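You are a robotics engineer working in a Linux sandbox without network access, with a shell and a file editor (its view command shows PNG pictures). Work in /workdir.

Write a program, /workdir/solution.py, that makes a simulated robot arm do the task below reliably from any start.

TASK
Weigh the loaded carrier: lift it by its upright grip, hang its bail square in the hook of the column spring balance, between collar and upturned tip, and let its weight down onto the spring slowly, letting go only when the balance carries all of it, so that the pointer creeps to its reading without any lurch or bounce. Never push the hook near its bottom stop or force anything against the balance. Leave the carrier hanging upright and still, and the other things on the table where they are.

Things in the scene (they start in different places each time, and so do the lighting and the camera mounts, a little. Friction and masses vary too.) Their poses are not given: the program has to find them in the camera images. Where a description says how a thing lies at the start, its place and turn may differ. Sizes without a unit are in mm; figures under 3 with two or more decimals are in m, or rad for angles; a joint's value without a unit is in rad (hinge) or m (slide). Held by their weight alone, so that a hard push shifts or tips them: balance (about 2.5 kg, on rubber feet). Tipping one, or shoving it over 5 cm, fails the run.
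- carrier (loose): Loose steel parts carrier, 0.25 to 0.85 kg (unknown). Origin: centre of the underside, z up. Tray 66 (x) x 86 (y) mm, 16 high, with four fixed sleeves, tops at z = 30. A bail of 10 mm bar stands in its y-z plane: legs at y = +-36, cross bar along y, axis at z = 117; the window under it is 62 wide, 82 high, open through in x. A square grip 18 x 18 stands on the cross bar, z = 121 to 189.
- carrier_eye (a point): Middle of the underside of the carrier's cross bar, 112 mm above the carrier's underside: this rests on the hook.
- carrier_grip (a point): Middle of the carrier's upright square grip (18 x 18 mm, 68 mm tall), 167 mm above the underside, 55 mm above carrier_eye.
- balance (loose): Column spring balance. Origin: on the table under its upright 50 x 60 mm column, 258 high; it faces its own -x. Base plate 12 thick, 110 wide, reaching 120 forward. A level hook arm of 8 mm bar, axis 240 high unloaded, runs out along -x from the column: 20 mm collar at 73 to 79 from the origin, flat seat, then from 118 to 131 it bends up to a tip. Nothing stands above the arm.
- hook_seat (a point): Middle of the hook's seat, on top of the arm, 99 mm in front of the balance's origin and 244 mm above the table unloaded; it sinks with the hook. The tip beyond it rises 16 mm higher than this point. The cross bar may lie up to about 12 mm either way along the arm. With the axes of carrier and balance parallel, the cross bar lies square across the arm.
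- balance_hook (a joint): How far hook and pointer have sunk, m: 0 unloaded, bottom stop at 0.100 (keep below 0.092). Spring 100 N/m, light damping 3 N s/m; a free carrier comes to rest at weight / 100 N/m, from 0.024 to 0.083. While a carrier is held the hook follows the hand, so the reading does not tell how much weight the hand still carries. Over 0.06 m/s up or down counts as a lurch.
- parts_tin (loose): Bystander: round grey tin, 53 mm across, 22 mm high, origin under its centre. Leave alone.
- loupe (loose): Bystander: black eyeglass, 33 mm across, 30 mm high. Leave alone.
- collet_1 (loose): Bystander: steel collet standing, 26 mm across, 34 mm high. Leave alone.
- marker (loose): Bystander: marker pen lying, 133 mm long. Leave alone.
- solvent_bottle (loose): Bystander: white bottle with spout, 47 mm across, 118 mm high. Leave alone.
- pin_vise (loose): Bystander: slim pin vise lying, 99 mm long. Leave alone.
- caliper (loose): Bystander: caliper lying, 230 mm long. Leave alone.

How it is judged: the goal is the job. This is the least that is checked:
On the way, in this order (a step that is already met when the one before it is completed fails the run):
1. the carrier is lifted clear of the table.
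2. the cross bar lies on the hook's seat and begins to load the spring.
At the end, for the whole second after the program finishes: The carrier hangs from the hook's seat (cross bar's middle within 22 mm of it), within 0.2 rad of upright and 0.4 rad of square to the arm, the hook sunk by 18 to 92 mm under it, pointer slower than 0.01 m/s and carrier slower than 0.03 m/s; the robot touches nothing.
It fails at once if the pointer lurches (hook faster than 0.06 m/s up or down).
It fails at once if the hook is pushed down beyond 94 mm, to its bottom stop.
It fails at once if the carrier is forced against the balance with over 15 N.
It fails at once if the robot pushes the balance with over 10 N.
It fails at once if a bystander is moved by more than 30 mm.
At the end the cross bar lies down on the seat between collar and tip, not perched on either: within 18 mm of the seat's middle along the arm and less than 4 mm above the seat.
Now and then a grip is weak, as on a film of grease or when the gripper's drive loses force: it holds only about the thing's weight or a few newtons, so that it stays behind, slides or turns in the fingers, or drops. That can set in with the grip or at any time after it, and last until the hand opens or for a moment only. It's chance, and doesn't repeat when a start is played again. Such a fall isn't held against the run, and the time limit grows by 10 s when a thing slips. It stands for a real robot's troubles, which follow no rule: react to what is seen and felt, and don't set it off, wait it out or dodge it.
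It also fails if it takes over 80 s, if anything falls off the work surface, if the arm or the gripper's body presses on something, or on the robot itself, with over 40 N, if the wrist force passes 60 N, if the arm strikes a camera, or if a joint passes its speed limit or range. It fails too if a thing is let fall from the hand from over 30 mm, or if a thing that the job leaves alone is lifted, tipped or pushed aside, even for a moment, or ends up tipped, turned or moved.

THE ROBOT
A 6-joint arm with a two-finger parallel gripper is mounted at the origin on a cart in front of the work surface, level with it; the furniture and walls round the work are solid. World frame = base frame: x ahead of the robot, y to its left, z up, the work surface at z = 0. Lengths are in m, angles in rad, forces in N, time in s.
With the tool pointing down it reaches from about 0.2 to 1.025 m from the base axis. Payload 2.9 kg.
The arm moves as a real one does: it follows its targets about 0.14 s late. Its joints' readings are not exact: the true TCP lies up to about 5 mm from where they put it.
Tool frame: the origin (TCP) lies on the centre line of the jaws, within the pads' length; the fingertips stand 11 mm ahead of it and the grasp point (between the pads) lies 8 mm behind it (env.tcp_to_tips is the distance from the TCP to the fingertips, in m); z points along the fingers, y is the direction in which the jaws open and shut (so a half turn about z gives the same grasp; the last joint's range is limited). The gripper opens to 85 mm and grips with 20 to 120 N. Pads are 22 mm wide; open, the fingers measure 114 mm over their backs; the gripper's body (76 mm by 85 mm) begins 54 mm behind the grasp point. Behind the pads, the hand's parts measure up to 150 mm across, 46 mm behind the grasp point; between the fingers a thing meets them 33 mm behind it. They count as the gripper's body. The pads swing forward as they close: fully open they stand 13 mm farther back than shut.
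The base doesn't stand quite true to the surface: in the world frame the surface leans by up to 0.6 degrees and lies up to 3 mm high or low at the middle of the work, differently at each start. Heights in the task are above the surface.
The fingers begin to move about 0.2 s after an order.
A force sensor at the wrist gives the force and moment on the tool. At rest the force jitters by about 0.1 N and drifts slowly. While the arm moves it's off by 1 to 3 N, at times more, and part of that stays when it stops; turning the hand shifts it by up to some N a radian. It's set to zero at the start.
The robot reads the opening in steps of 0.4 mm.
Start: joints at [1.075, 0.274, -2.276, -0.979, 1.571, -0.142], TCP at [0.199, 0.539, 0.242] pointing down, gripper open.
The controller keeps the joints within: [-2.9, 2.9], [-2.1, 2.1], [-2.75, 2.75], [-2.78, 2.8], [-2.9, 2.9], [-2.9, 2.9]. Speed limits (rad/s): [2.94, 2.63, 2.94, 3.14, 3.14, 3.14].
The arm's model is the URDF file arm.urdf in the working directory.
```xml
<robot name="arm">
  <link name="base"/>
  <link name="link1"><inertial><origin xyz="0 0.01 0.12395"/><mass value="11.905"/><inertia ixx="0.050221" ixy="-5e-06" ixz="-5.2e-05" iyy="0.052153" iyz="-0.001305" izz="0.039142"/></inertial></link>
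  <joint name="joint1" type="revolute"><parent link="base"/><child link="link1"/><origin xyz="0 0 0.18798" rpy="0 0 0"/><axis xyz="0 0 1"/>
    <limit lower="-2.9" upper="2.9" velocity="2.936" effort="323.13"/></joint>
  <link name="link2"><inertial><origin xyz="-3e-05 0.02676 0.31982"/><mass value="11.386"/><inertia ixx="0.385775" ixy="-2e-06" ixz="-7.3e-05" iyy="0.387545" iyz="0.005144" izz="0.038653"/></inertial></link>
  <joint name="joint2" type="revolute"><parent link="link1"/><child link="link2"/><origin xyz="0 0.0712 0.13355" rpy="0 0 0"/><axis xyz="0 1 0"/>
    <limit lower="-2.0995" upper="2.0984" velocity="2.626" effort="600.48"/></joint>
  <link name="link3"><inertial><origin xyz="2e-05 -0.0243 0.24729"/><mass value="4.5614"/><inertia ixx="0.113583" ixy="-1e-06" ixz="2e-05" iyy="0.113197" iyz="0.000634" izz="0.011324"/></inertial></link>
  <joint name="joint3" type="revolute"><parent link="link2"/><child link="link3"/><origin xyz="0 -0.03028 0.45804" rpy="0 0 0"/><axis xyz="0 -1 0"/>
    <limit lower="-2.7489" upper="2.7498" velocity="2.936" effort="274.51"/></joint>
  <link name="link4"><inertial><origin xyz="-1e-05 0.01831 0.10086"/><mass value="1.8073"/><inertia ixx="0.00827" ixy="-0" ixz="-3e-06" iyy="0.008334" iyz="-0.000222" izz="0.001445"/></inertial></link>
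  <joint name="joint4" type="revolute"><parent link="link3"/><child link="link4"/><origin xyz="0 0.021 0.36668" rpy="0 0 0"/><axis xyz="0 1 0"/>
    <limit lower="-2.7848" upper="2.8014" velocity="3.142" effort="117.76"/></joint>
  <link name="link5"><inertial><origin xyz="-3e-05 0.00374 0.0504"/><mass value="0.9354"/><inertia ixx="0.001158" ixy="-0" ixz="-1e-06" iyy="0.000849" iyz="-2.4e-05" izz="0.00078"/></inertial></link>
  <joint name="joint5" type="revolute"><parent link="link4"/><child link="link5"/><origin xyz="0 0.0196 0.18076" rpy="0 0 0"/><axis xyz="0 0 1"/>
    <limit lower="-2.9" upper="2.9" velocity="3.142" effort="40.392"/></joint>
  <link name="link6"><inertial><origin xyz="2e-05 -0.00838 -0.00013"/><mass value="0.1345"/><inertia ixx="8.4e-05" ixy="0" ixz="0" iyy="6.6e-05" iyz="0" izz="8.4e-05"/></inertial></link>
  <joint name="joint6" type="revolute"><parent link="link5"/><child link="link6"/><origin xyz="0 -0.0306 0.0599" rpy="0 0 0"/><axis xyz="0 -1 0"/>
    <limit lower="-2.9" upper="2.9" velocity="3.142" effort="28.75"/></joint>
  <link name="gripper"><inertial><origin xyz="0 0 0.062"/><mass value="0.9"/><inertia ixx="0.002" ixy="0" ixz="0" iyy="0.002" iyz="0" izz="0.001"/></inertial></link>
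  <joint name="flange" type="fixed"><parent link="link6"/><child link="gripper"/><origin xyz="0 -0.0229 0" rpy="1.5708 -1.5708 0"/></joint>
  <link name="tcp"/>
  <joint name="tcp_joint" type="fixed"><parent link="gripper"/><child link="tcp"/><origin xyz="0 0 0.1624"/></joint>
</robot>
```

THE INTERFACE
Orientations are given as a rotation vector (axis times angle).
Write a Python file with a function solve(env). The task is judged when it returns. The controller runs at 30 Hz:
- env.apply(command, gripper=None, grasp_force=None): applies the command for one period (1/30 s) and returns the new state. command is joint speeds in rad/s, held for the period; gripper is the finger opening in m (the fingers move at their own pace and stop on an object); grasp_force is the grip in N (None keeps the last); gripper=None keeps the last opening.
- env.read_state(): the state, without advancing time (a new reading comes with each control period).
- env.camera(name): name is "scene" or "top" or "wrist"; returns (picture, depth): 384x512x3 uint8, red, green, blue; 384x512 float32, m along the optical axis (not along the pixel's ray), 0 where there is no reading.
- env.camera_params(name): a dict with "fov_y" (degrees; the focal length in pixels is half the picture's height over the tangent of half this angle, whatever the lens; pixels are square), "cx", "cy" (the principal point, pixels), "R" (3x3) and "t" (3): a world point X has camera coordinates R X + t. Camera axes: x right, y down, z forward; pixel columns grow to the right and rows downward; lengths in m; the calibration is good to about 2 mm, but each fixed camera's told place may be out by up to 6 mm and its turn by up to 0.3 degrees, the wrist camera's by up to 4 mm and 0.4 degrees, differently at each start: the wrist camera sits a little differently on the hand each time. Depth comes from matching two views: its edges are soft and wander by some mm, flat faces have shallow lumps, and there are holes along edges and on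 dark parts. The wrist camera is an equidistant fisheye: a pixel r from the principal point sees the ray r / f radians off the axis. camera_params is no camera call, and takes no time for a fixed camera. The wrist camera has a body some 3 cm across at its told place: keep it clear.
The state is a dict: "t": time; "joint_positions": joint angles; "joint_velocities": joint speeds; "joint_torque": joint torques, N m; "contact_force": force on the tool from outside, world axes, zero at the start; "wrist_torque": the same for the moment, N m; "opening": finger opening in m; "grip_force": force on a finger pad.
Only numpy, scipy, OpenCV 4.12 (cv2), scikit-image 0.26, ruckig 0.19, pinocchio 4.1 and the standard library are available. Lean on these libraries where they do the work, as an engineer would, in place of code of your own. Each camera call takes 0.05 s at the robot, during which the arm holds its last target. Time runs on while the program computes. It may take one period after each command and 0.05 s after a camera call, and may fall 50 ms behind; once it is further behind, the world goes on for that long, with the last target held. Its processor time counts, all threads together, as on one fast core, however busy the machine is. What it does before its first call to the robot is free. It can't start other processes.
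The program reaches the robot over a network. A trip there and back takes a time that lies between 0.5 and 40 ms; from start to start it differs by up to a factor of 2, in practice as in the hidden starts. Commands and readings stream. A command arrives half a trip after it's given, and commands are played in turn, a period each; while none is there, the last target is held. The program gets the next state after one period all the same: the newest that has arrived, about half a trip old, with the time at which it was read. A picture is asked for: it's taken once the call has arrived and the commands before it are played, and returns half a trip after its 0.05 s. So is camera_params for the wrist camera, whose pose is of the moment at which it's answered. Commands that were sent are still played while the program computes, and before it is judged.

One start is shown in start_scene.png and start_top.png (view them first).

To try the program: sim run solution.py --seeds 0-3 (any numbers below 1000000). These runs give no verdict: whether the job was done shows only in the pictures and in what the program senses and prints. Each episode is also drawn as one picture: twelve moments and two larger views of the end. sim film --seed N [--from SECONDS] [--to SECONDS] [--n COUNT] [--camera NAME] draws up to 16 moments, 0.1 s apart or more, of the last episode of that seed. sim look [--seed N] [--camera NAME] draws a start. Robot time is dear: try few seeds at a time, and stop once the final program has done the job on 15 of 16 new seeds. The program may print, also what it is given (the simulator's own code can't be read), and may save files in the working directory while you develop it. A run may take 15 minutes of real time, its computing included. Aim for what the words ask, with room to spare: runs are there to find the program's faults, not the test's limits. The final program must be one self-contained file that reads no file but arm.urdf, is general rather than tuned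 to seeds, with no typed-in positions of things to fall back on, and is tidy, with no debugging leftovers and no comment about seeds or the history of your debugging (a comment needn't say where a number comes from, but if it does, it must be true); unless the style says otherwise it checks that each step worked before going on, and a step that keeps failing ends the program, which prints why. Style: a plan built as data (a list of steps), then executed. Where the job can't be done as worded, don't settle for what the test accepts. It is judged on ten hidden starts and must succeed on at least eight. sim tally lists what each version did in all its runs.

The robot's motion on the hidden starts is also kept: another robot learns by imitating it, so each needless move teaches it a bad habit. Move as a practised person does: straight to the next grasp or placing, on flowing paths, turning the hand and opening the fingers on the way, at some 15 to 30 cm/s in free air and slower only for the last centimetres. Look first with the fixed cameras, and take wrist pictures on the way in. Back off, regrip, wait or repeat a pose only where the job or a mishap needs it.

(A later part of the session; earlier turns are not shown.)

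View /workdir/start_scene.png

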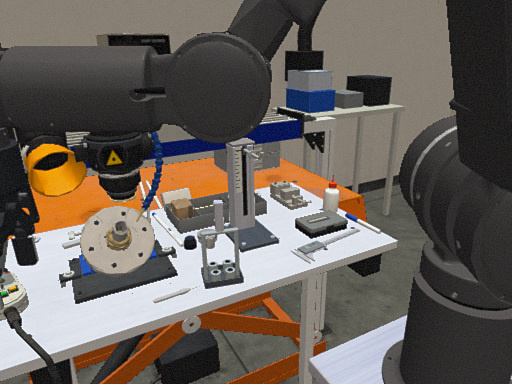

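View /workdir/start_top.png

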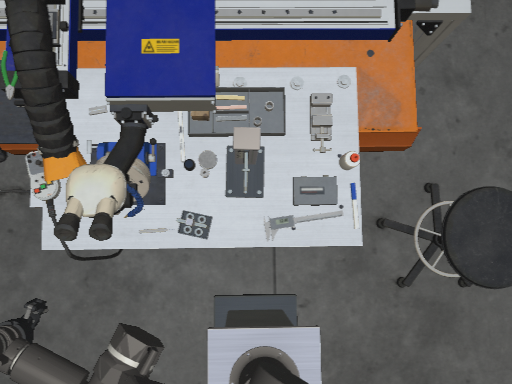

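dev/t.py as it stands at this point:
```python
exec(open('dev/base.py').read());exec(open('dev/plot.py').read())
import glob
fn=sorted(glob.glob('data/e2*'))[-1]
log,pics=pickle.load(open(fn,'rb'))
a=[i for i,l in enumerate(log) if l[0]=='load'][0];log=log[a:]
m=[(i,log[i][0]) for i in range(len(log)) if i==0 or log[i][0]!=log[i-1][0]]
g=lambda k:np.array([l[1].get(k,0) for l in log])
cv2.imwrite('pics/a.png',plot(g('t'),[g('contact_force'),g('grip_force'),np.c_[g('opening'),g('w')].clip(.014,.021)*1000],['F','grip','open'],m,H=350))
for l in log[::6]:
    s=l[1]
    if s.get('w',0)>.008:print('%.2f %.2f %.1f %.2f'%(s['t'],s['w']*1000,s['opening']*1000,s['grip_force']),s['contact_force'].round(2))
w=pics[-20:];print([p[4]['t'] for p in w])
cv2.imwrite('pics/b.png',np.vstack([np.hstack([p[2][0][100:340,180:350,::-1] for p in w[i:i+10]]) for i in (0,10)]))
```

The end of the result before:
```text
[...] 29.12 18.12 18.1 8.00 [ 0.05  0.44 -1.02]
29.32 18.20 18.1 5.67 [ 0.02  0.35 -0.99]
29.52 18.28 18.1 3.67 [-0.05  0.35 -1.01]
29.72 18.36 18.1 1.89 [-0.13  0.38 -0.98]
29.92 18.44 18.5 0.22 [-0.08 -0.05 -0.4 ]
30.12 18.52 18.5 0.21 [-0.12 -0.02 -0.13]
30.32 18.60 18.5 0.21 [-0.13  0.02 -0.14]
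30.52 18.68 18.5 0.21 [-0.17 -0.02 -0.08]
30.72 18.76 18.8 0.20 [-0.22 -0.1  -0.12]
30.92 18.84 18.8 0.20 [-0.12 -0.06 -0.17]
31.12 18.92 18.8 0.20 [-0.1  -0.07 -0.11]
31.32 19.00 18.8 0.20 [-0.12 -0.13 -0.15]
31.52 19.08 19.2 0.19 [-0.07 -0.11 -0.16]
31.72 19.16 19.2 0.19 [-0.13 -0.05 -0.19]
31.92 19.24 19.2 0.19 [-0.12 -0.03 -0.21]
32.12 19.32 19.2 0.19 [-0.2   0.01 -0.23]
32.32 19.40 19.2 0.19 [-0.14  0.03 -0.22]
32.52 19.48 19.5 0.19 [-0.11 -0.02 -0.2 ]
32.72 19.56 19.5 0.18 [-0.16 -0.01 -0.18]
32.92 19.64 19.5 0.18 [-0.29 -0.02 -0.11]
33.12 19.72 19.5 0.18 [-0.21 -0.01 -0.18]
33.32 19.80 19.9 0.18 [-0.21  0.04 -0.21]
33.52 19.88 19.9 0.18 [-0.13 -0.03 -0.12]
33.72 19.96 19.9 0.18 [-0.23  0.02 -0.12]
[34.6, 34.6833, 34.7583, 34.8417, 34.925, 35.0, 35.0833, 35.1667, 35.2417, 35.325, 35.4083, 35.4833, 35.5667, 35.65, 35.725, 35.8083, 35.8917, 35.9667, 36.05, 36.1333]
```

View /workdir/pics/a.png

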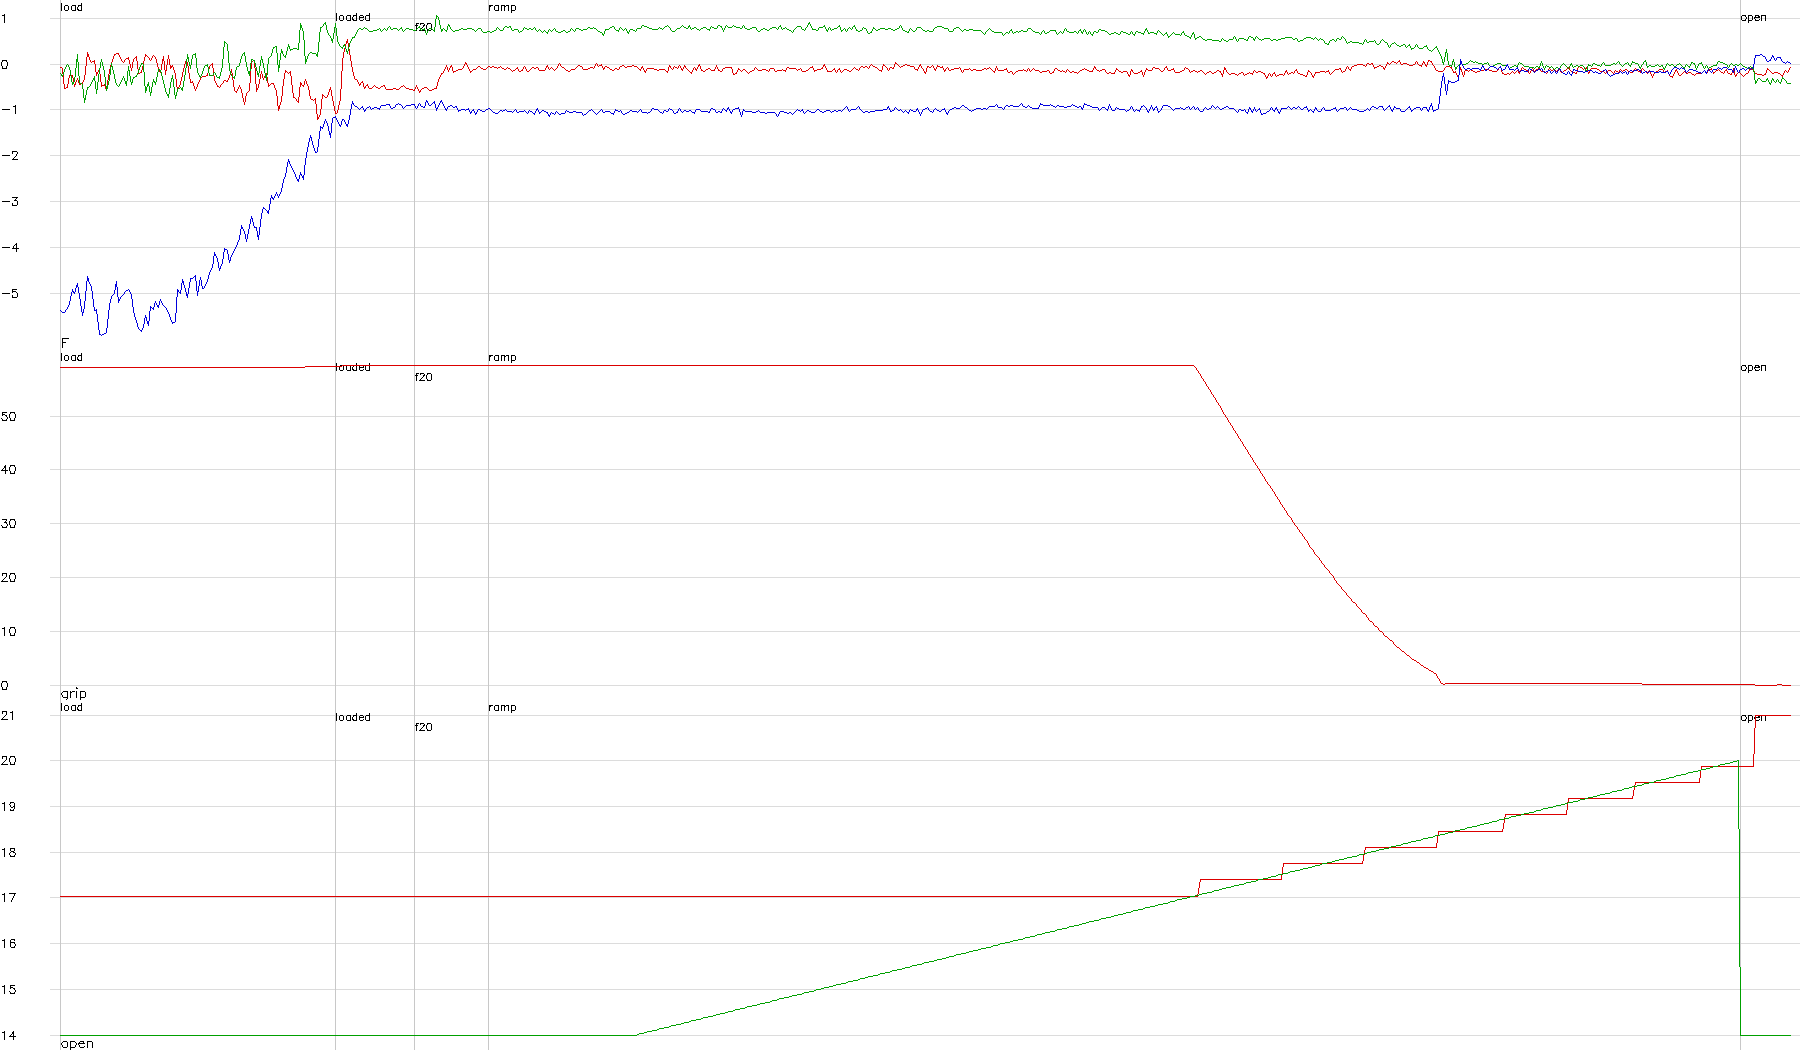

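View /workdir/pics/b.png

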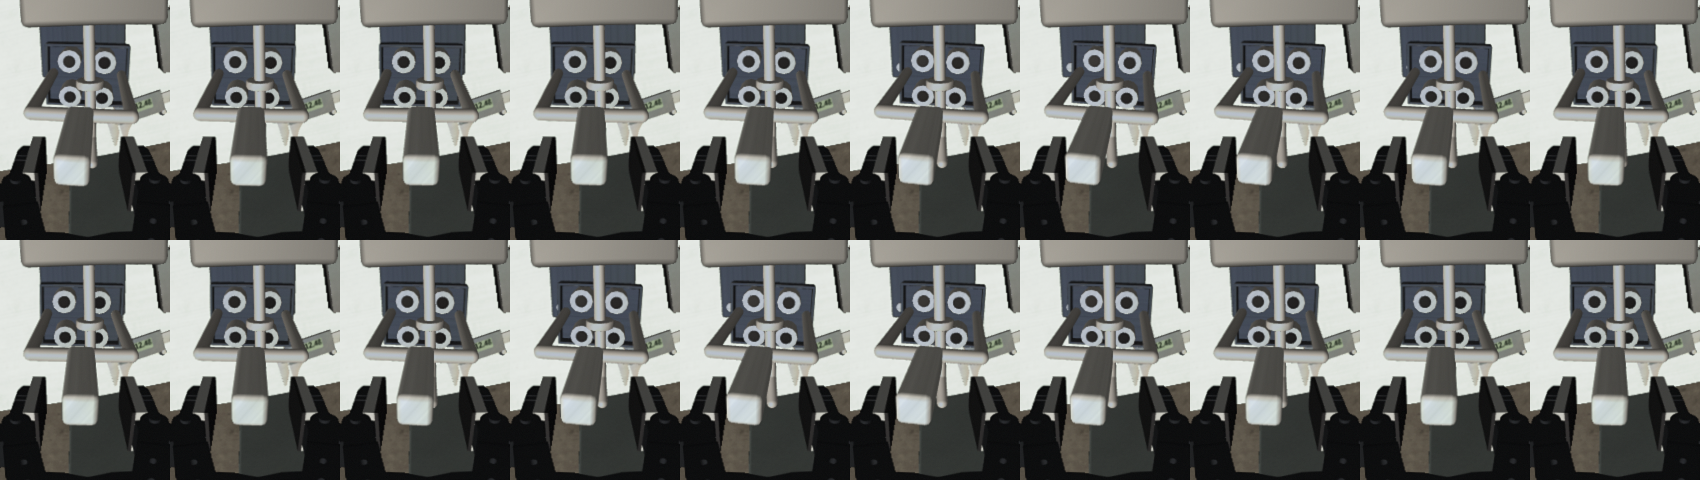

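```bash
cd /workdir; cat > dev/head.py <<'E'
"""Weigh the loaded carrier: hang it on the column spring balance without a lurch.

The fixed cameras find carrier and balance, wrist pictures on the way in refine
them, and the wrist force tells how far the spring must sink to carry the whole
weight. The job is the list PLAN at the end of this file.
"""
from collections import namedtuple

import cv2
import numpy as np
import pinocchio as pin
import ruckig
from scipy import ndimage
from scipy.interpolate import BSpline
from scipy.spatial import cKDTree

DT = 1 / 30
X, Y, Z = np.eye(3)


class Failure(Exception):
    """A step did not work. `resume` names the step from which to try again, if any."""

    def __init__(self, why, resume=None):
        super().__init__(why)
        self.resume = resume


# ---------------------------------------------------------------- geometry

def turn(yaw):
    return pin.exp3(yaw * Z)


def yaw_of(rotation):
    return np.arctan2(rotation[1, 0], rotation[0, 0])


def lean(up):
    """Rotation vector that takes the z axis to `up`."""
    axis = np.cross(Z, up)
    return axis / np.sinc(np.arctan2(np.linalg.norm(axis), up[2]) / np.pi)


def tilt_between(a, b):
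    return np.arccos(np.clip(a @ b, -1, 1))


def to_local(pose, points):
    return (points - pose.translation) @ pose.rotation


def to_world(pose, points):
    return points @ pose.rotation.T + pose.translation


def shifted(pose, offset):
    """The pose moved by `offset`, given in its own axes."""
    return pin.SE3(pose.rotation, to_world(pose, np.asarray(offset, float)))


class Shape:
    """A union of rounded boxes: rows of centre, half size and rounding radius, in mm.

    `marks` are points on its upper faces, which a camera that sees it must find.
    """

    def __init__(self, boxes, marks):
        boxes = np.array(boxes) / 1000
        self.centre, self.half, self.radius = boxes[:, :3], boxes[:, 3:6], boxes[:, 6]
        self.marks = np.array(marks) / 1000
        extent = self.half + self.radius[:, None]
        self.low, self.high = (self.centre - extent).min(0), (self.centre + extent).max(0)

    def distance(self, points):
        """Signed distance of each point from the surface, and the outward normal there."""
        offset = points[:, None] - self.centre
        excess = np.abs(offset) - self.half
        outside = np.maximum(excess, 0)
        deepest = np.maximum(np.maximum(excess[..., 0], excess[..., 1]), excess[..., 2])
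        distance = np.sqrt(np.einsum("nki,nki->nk", outside, outside)) + np.minimum(deepest, 0) - self.radius
        nearest = np.arange(len(points)), distance.argmin(1)
        normal = np.where(deepest[nearest][:, None] > 0, outside[nearest], np.eye(3)[excess[nearest].argmax(1)])
        normal *= np.sign(offset[nearest]) / np.linalg.norm(normal, axis=1, keepdims=True)
        return distance[nearest], normal

    def near(self, points, margin):
        return np.all((points > self.low - margin) & (points < self.high + margin), axis=1)


SIDES = (-1, 1)
CARRIER = Shape(
    [(0, 0, 155, 8, 8, 33, 1),                                                  # grip
     (0, 0, 117, 0, 36, 0, 5),                                                  # cross bar
     *[(0, 36 * s, 62, 0, 0, 55, 5) for s in SIDES],                            # legs
     (0, 0, 2, 33, 43, 2, 0),                                                   # tray and its rim
     *[(31.5 * s, 0, 8, 1.5, 43, 8, 0) for s in SIDES],
     *[(0, 41.5 * s, 8, 33, 1.5, 8, 0) for s in SIDES],
     *[(18 * s, 17 * t, 15, 5, 5, 10, 5) for s in SIDES for t in SIDES]],       # sleeves
    [*[(4 * s, 4 * t, 189) for s in SIDES for t in SIDES],
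     *[(0, y * s, 122) for y in (16, 24, 32) for s in SIDES],
     *[(18 * s, 17 * t, 28) for s in SIDES for t in SIDES]])
BALANCE = Shape(
    [(0, 0, 127, 25, 30, 127, 0),                                               # column
     (0, 0, 255, 26, 31, 2, 1),                                                 # its cap
     (-40, 0, 6, 80, 55, 6, 0),                                                 # base plate
     (-72, 0, 240, 46, 0, 0, 4),                                                # hook arm
     (-76, 0, 240, 0, 5, 5, 3.5),                                               # collar
     *[(-118 - 13 * u, 0, 240 + 16 * u, 0, 0, 0, 4) for u in (0.25, 0.5, 0.75, 1)]],    # tip
    [*[(x, y, 258) for x in (-20, 0) for y in (-22, 0, 22)],
     *[(x, 0, 244) for x in (-45, -60, -76, -95)],
     *[(x, 46 * s, 12) for x in (-110, -80, -50) for s in SIDES]])


# -------------------------------------------------------------- perception

def pixel_rays(params, shape, fisheye):
    """Each pixel's ray in camera axes, scaled to unit depth."""
    focal = shape[0] / 2 / np.tan(np.radians(params["fov_y"]) / 2)
    row, column = np.indices(shape)
    x, y = (column - params["cx"]) / focal, (row - params["cy"]) / focal
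    if fisheye:
        angle = np.hypot(x, y) + 1e-9
        x, y = x * np.tan(angle) / angle, y * np.tan(angle) / angle
    return np.dstack([x, y, np.ones(shape)])


def camera_pose(params):
    return pin.SE3(np.array(params["R"], float), np.array(params["t"], float)).inverse()


def point_cloud(depth, rays, pose):
    """World points of a depth picture, without those that hang between two surfaces."""
    read = depth > 0
    square = np.ones((3, 3), np.uint8)
    spread = cv2.dilate(depth, square) - cv2.erode(np.where(read, depth, np.inf), square)
    keep = read & (spread < 0.06 * depth)
    return to_world(pose, rays[keep] * depth[keep][:, None])


def thinned(points, count):
    return points[::len(points) // count + 1]


def fit_table(points):
    """The work surface, as a frame under the robot's base with z along its normal."""
    points = thinned(points[np.abs(points[:, 2]) < 0.025], 4000)
    if len(points) < 200:
        raise Failure("the work surface is not in view")
    terms = np.c_[points[:, :2], np.ones(len(points))]
    plane = np.array([0, 0, np.median(points[:, 2])])
    for band in (0.010, 0.007, 0.005, 0.004, 0.003, 0.003):
        on = np.abs(terms @ plane - points[:, 2]) < band
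        plane = np.linalg.lstsq(terms[on], points[on, 2], rcond=None)[0]
    up = np.array([-plane[0], -plane[1], 1])
    return pin.SE3(pin.exp3(lean(up / np.linalg.norm(up))), plane[2] * Z)


SLIDE, UPRIGHT, FREE = [0, 1, 5], [0, 1, 2, 5], [0, 1, 2, 3, 4, 5]     # what a fit may change
Fit = namedtuple("Fit", "pose score")


def fit_shape(shape, points, pose, freedoms, reach, noise):
    """Move the shape from `pose` onto the points within `reach`, ending at the scale `noise`.

    The score is the share of its marks seen times the share of nearby points on it.
    """
    local = to_local(pose, points)
    points = points[shape.near(local, reach)]
    if len(points) < 60:
        return Fit(pose, 0.0)
    for scale in np.geomspace(reach, noise, 6).repeat(2):
        local = to_local(pose, thinned(points, 500 if scale > 2 * noise else 1200))
        distance, normal = shape.distance(local)
        slope = np.c_[normal, np.cross(local, normal)][:, freedoms]
        weighted = slope.T / (1 + (distance / scale) ** 2) ** 2
        step = np.zeros(6)
        step[freedoms] = np.linalg.solve(weighted @ slope + 1e-4 * np.eye(len(freedoms)), weighted @ distance)
        pose = pose * pin.SE3(pin.exp3(step[3:]), step[:3])
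    local = thinned(to_local(pose, points), 4000)
    seen = cKDTree(local).query(shape.marks)[0] < 0.005 + 2 * noise
    body = thinned(local[shape.near(local, 0.005) & (local[:, 2] > 0.04)], 500)
    if len(body) < 20:
        return Fit(pose, 0.0)
    return Fit(pose, seen.mean() * np.mean(np.abs(shape.distance(body)[0]) < 3 * noise))


def summits(points, height, widest):
    """Middles of the narrow things whose tops lie at about `height` (points in the table's frame)."""
    cell = 0.005
    points = points[(np.abs(points[:, :2]).max(1) < 1.05) & (points[:, 2] > height - 0.02)
                    & (points[:, 2] < height + 0.05)]
    index = tuple(((points[:, :2] + 1.05) / cell).astype(int).T)
    occupied = np.zeros((421, 421), bool)
    occupied[index] = True
    label = ndimage.label(occupied, np.ones((3, 3)))[0][index]
    for group in np.flatnonzero(np.bincount(label, minlength=1) >= 6):
        top = points[label == group]
        if np.ptp(top[:, :2], axis=0).max() < widest and np.percentile(top[:, 2], 90) < height + 0.015:
            yield np.median(top[:, :2], axis=0)


def search_shape(shape, points, table, widest, yaws):
    """The best fit of a shape that stands on the table, anywhere in the cloud."""
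    best = Fit(None, 0.0)
    level = to_local(table, points)
    for middle in summits(level, shape.high[2], widest):
        around = level[np.linalg.norm(level[:, :2] - middle, axis=1) < 0.16]
        around = around[around[:, 2] > 0.006]
        tree = cKDTree(around)
        guesses = [pin.SE3(turn(yaw), np.r_[middle, 0]) for yaw in yaws]
        misses = [tree.query(to_world(guess, shape.marks))[0].clip(max=0.015).mean() for guess in guesses]
        fit = fit_shape(shape, around, guesses[np.argmin(misses)], SLIDE, 0.012, 0.003)
        if fit.score > best.score:
            best = Fit(table * fit.pose, fit.score)
    return best


def search_carrier(points, table):
    return search_shape(CARRIER, points, table, 0.05, np.arange(0, np.pi, 0.1))


def search_balance(points, table):
    return search_shape(BALANCE, points, table, 0.2, np.arange(-np.pi, np.pi, 0.06))


def finger_midline(points):
    """Where along the jaws the two fingers mirror each other (points in the tool frame)."""
    points = points[np.all(np.abs(points - (0, 0, -0.03)) < (0.03, 0.09, 0.035), axis=1)]
    left, right = points[points[:, 1] > 0.025], points[points[:, 1] < -0.025]
    if min(len(left), len(right)) < 200:
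        raise Failure("the wrist camera does not see the fingers")
    tree, mirrored = cKDTree(left), thinned(right, 1500) * (1, -1, 1)
    trials = np.arange(-0.007, 0.007, 0.0002)
    misses = [tree.query(mirrored + 2 * y * Y)[0].clip(max=0.003).mean() for y in trials]
    return trials[np.argmin(misses)]
E
cat > dev/t.py <<'E'
exec(open('dev/head.py').read())
import glob,pickle,time
np.set_printoptions(precision=1,suppress=True,linewidth=200)
M=pin.buildModelFromUrdf('arm.urdf');D=M.createData();TCP=M.getFrameId('tcp')
def fk(q):
    pin.framesForwardKinematics(M,D,q);return D.oMf[TCP].copy()
def sh(p): return 'None' if p is None else '%s lean %s yaw %.3f'%(p.translation*1000,lean(p.rotation[:,2])[:2]*1000,yaw_of(p.rotation))
def pc(dep,p,f=False): return point_cloud(dep,pixel_rays(p,dep.shape,f),camera_pose(p))
for fn in sorted(glob.glob('data/cap*')):
    d=pickle.load(open(fn,'rb'));print(fn)
    for c in('top','scene'):
        t=time.time();P=pc(d[c][0][1],d[c][1]);T=fit_table(P);a=search_carrier(P,T);b=search_balance(P,T)
        print('  ',c,sh(a.pose),'%.2f |'%a.score,sh(b.pose),'%.2f'%b.score,round(time.time()-t,2))
FL=pin.SE3(np.diag([1.,-1,-1]),np.zeros(3))
for fn in sorted(glob.glob('data/e[12]*')):
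    log,pics=pickle.load(open(fn,'rb'));print(fn)
    P=pc(pics[0][2][1],pics[0][3]);T=fit_table(P);c=search_carrier(P,T).pose;b=search_balance(P,T).pose;print(sh(c),sh(b))
    held=None
    for tag,cam,(im,dep),p,st in pics[:12]:
        if cam!='wrist':continue
        P=pc(dep,p,True);H=fk(st['joint_positions'])
        if tag=='': print('mid',finger_midline(to_local(H,P))*1000);continue
        T=fit_table(P);t=time.time()
        if held is not None:c=H*held
        f=fit_shape(CARRIER,P,c,FREE,.012,.001);t=time.time()-t
        if tag=='close':held=H.inverse()*f.pose
        rel=(H*FL).inverse()*shifted(f.pose,[0,0,.112])
        print('%-7s'%tag,'table',lean(T.rotation[:,2])[:2]*1000,'car',sh(shifted(f.pose,[0,0,.112])),'| inhand',sh(rel),'%.2f %.3f'%(f.score,t))
        if tag in('front','over'):
            f=fit_shape(BALANCE,P,pin.SE3(T.rotation@turn(yaw_of(b.rotation)),b.translation),UPRIGHT,.015,.001);print('      seat',sh(shifted(f.pose,[-.099,0,.244])),f.score, to_local(T,f.pose.translation)[2]*1000)
E
OMP_NUM_THREADS=1 python3 dev/t.py
```

```text
data/cap_0_985.pkl
   top [460.3  94.7  -4.1] lean [-1.  -7.5] yaw 2.439 0.83 | [635.6   9.9  -2.7] lean [-1.  -7.5] yaw 0.155 0.77 0.53
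   scene [464.9 102.9  -3.6] lean [  0.2 -10.3] yaw 2.413 0.92 | [638.6  17.   -1.8] lean [  0.2 -10.3] yaw 0.121 0.90 0.54
data/cap_1_987.pkl
   top [463.  184.2  -3.3] lean [2.6 8.5] yaw 0.254 0.79 | [614.4   3.9  -5. ] lean [2.6 8.5] yaw 0.025 0.76 0.25
   scene [470.6 173.7  -5.5] lean [0.6 6.9] yaw 0.313 0.92 | [624.1  -4.1  -6.7] lean [0.6 6.9] yaw 0.245 0.80 0.44
data/cap_2_984.pkl
   top [478.  188.    4.8] lean [ 6.8 -5.1] yaw 2.621 0.69 | [629.   -5.4   4.3] lean [ 6.8 -5.1] yaw -0.116 0.77 0.35
   scene [474.4 189.5  -6. ] lean [ 9.6 -4.5] yaw 2.597 0.91 | [623.9  -4.7  -7.2] lean [ 9.6 -4.5] yaw -0.155 1.00 0.27
data/cap_3_979.pkl
   top [486.2 166.1   6.2] lean [4.7 0.8] yaw 0.343 0.81 | [641.5 -11.1   5.2] lean [4.7 0.8] yaw -0.194 0.75 0.5
   scene [479.2 160.3   0.2] lean [7.6 3.2] yaw 0.378 0.93 | [587.1  -5.8  -1.5] lean [7.6 3.2] yaw 2.939 0.42 0.69
data/cap_4_1014.pkl
   top [463.5 160.5  -1.4] lean [-1.9  6.5] yaw 1.388 0.78 | [635.2  -7.7  -2.2] lean [-1.9  6.5] yaw 0.104 0.74 0.51
   scene [463.8 154.4   3.7] lean [-4.7  8.2] yaw 1.382 0.84 | [589.9 -14.    3.4] lean [-4.7  8.2] yaw -3.053 0.14 0.2
data/cap_5_1017.pkl
   top [443.5 194.1   5.1] lean [6.  0.1] yaw 0.555 0.75 | [630.9 -12.5   3.9] lean [6.  0.1] yaw 0.191 0.77 0.75
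   scene [443.5 196.1   0.8] lean [4.4 2.1] yaw 0.552 0.93 | [635.  -10.1  -0.5] lean [4.4 2.1] yaw 0.211 0.87 0.4
data/e1_1216.pkl
[485.8 165.7   6.2] lean [ 4.9 -0. ] yaw 0.362 [640.2 -10.    5.4] lean [ 4.9 -0. ] yaw -0.193
mid 1.1999999999999849
hover   table [7.6 4.3] car [479.8 162.1 115.5] lean [ 35.3 -36.1] yaw 0.347 | inhand [  -4.2    1.1 -145.1] lean [ 20.1 -45. ] yaw -0.023 0.93 0.039
h2      table [7.6 4. ] car [478.4 161.2 115.7] lean [ 24.3 -17.4] yaw 0.348 | inhand [ -5.4   0.7 -99.2] lean [ 16.3 -25.1] yaw -0.021 0.99 0.040
pre     table [7.6 4.6] car [478.8 160.7 115.3] lean [ 23.9 -19.9] yaw 0.390 | inhand [ -3.3  -0.3 -48.5] lean [ 15.6 -25.1] yaw 0.022 0.65 0.041
close   table [7.5 5.1] car [478.3 159.7 115.5] lean [ 12.9 -12.1] yaw 0.409 | inhand [ -3.5  -1.2 -47.4] lean [  7.7 -15.7] yaw 0.041 0.76 0.037
held    table [7.5 4.2] car [477.1 160.5 126.2] lean [11.   6.1] yaw 0.374 | inhand [ -4.6  -0.5 -47. ] lean [12.6  2.5] yaw 0.004 0.76 0.037
front   table [10.2  4.5] car [461.6  33.1 283.2] lean [9.4 1.7] yaw -0.245 | inhand [ -4.6  -0.3 -46.8] lean [8.7 4.3] yaw 0.001 0.77 0.040
      seat [535.5   7.6 247.8] lean [10.2  4.5] yaw -0.173 0.6670994065281899 1.087531761288327
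over    table [10.   2.4] car [536.   14.3 278.6] lean [14. -2.] yaw -0.242 | inhand [ -4.5  -0.7 -47.1] lean [13.9  3. ] yaw 0.003 0.70 0.034
      seat [537.1   3.3 250.8] lean [10.   2.4] yaw -0.127 0.5534521158129175 4.445056852088451
data/e1_1217.pkl
[463.  184.3  -2.8] lean [ 2.6 10. ] yaw 0.284 [614.8   4.3  -4.8] lean [ 2.6 10. ] yaw 0.063
mid -3.000000000000007
hover   table [-2.3 12.3] car [462.1 180.1 110.7] lean [ 10.2 -13.2] yaw 0.218 | inhand [  -2.4   -0.9 -149.8] lean [  6.4 -14.2] yaw -0.050 0.98 0.027
h2      table [-2.3 12.5] car [461.5 178.9 110.8] lean [10.9 -3.7] yaw 0.280 | inhand [  -2.9   -2.  -104. ] lean [ 9.6 -6.5] yaw 0.012 0.98 0.027
pre     table [-2.3 12.3] car [461.1 178.4 111.2] lean [6.  6.6] yaw 0.240 | inhand [ -4.5   2.3 -52.6] lean [7.7 7. ] yaw -0.027 0.69 0.037
close   table [-1.9 12.5] car [459.8 180.1 111.5] lean [-3.7 10.1] yaw 0.254 | inhand [ -4.4   4.2 -51.3] lean [-0.9 10.3] yaw -0.013 0.78 0.042
held    table [-2.  12.2] car [460.7 178.2 122.1] lean [-1.8 13.9] yaw 0.274 | inhand [ -4.6   2.2 -51.2] lean [ 2.1 14.7] yaw 0.007 0.79 0.040
front   table [-0.6 14.9] car [439.  -22.7 279.5] lean [-0.8 13.1] yaw 0.160 | inhand [ -4.6   2.3 -51.1] lean [ 1.8 14.3] yaw 0.005 0.78 0.040
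      seat [518.1  -7.2 242.7] lean [-0.6 14.9] yaw 0.091 0.6695891783567134 1.4105805569016059
over    table [-0.6 13.9] car [514.2 -10.4 274.2] lean [-8.2 12.4] yaw 0.158 | inhand [ -4.7   2.8 -51.2] lean [-5.7 14.5] yaw 0.003 0.71 0.042
      seat [517.9  -7.1 242.1] lean [-0.6 13.9] yaw 0.061 0.5698614318706697 0.996920327224952
data/e2_1381.pkl
[478.8 187.3   4.4] lean [ 5.6 -4.7] yaw 2.612 [628.   -5.1   4. ] lean [ 5.6 -4.7] yaw -0.145
mid 0.19999999999998752
h2      table [2.  4.3] car [471.9 186.8 109.1] lean [ -7.6 -20.7] yaw 2.582 | inhand [  -5.6    0.6 -116.4] lean [  2.6 -20.8] yaw 3.092 0.98 0.039
pre     table [2.2 3.8] car [470.8 186.4 109.5] lean [ -2.1 -12.3] yaw 2.620 | inhand [ -3.9   1.9 -54.2] lean [  3.  -10.4] yaw 3.132 0.68 0.040
close   table [2.3 3.9] car [470.6 186.6 109.6] lean [ 0.8 -4. ] yaw 2.594 | inhand [ -3.9   1.3 -54.2] lean [ 0.7 -0.7] yaw 3.104 0.80 0.041
front   table [2.6 3. ] car [450.   28.1 275.9] lean [-3.4  5. ] yaw 2.924 | inhand [ -4.2   0.  -54.1] lean [-4.3  4.6] yaw 3.124 0.79 0.042
      seat [520.5   4.5 252. ] lean [2.6 3. ] yaw -0.147 0.04744764397905759 13.059800530491728
over    table [2.6 1.1] car [524.2  12.6 271.3] lean [-5.2  5.7] yaw 2.924 | inhand [ -4.3  -0.2 -54.1] lean [-6.3  5.5] yaw 3.124 0.70 0.042
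      seat [524.6   9.1 245.4] lean [2.6 1.1] yaw -0.185 0.5622489959839357 6.540688595520411
loaded  table [2.5 2.1] car [524.6  11.9 196.4] lean [0.8 3.8] yaw 2.929 | inhand [ -4.3  -0.9 -54.1] lean [-0.1  4.5] yaw 3.129 0.71 0.039
open    table [2.7 2.7] car [524.4  11.6 186. ] lean [-66.3  18. ] yaw 2.926 | inhand [ -4.5  -0.8 -64.5] lean [-68.6   5.1] yaw 3.127 0.70 0.039
open    table [2.5 2.5] car [524.4  11.5 186. ] lean [-29.2  11. ] yaw 2.938 | inhand [ -4.5  -0.9 -64.5] lean [-30.9   5.6] yaw 3.139 0.73 0.038
open    table [2.5 2.4] car [524.4  11.6 185.7] lean [-12.3   8.6] yaw 2.935 | inhand [ -4.4  -0.7 -64.9] lean [-13.8   6.7] yaw 3.135 0.69 0.039
```

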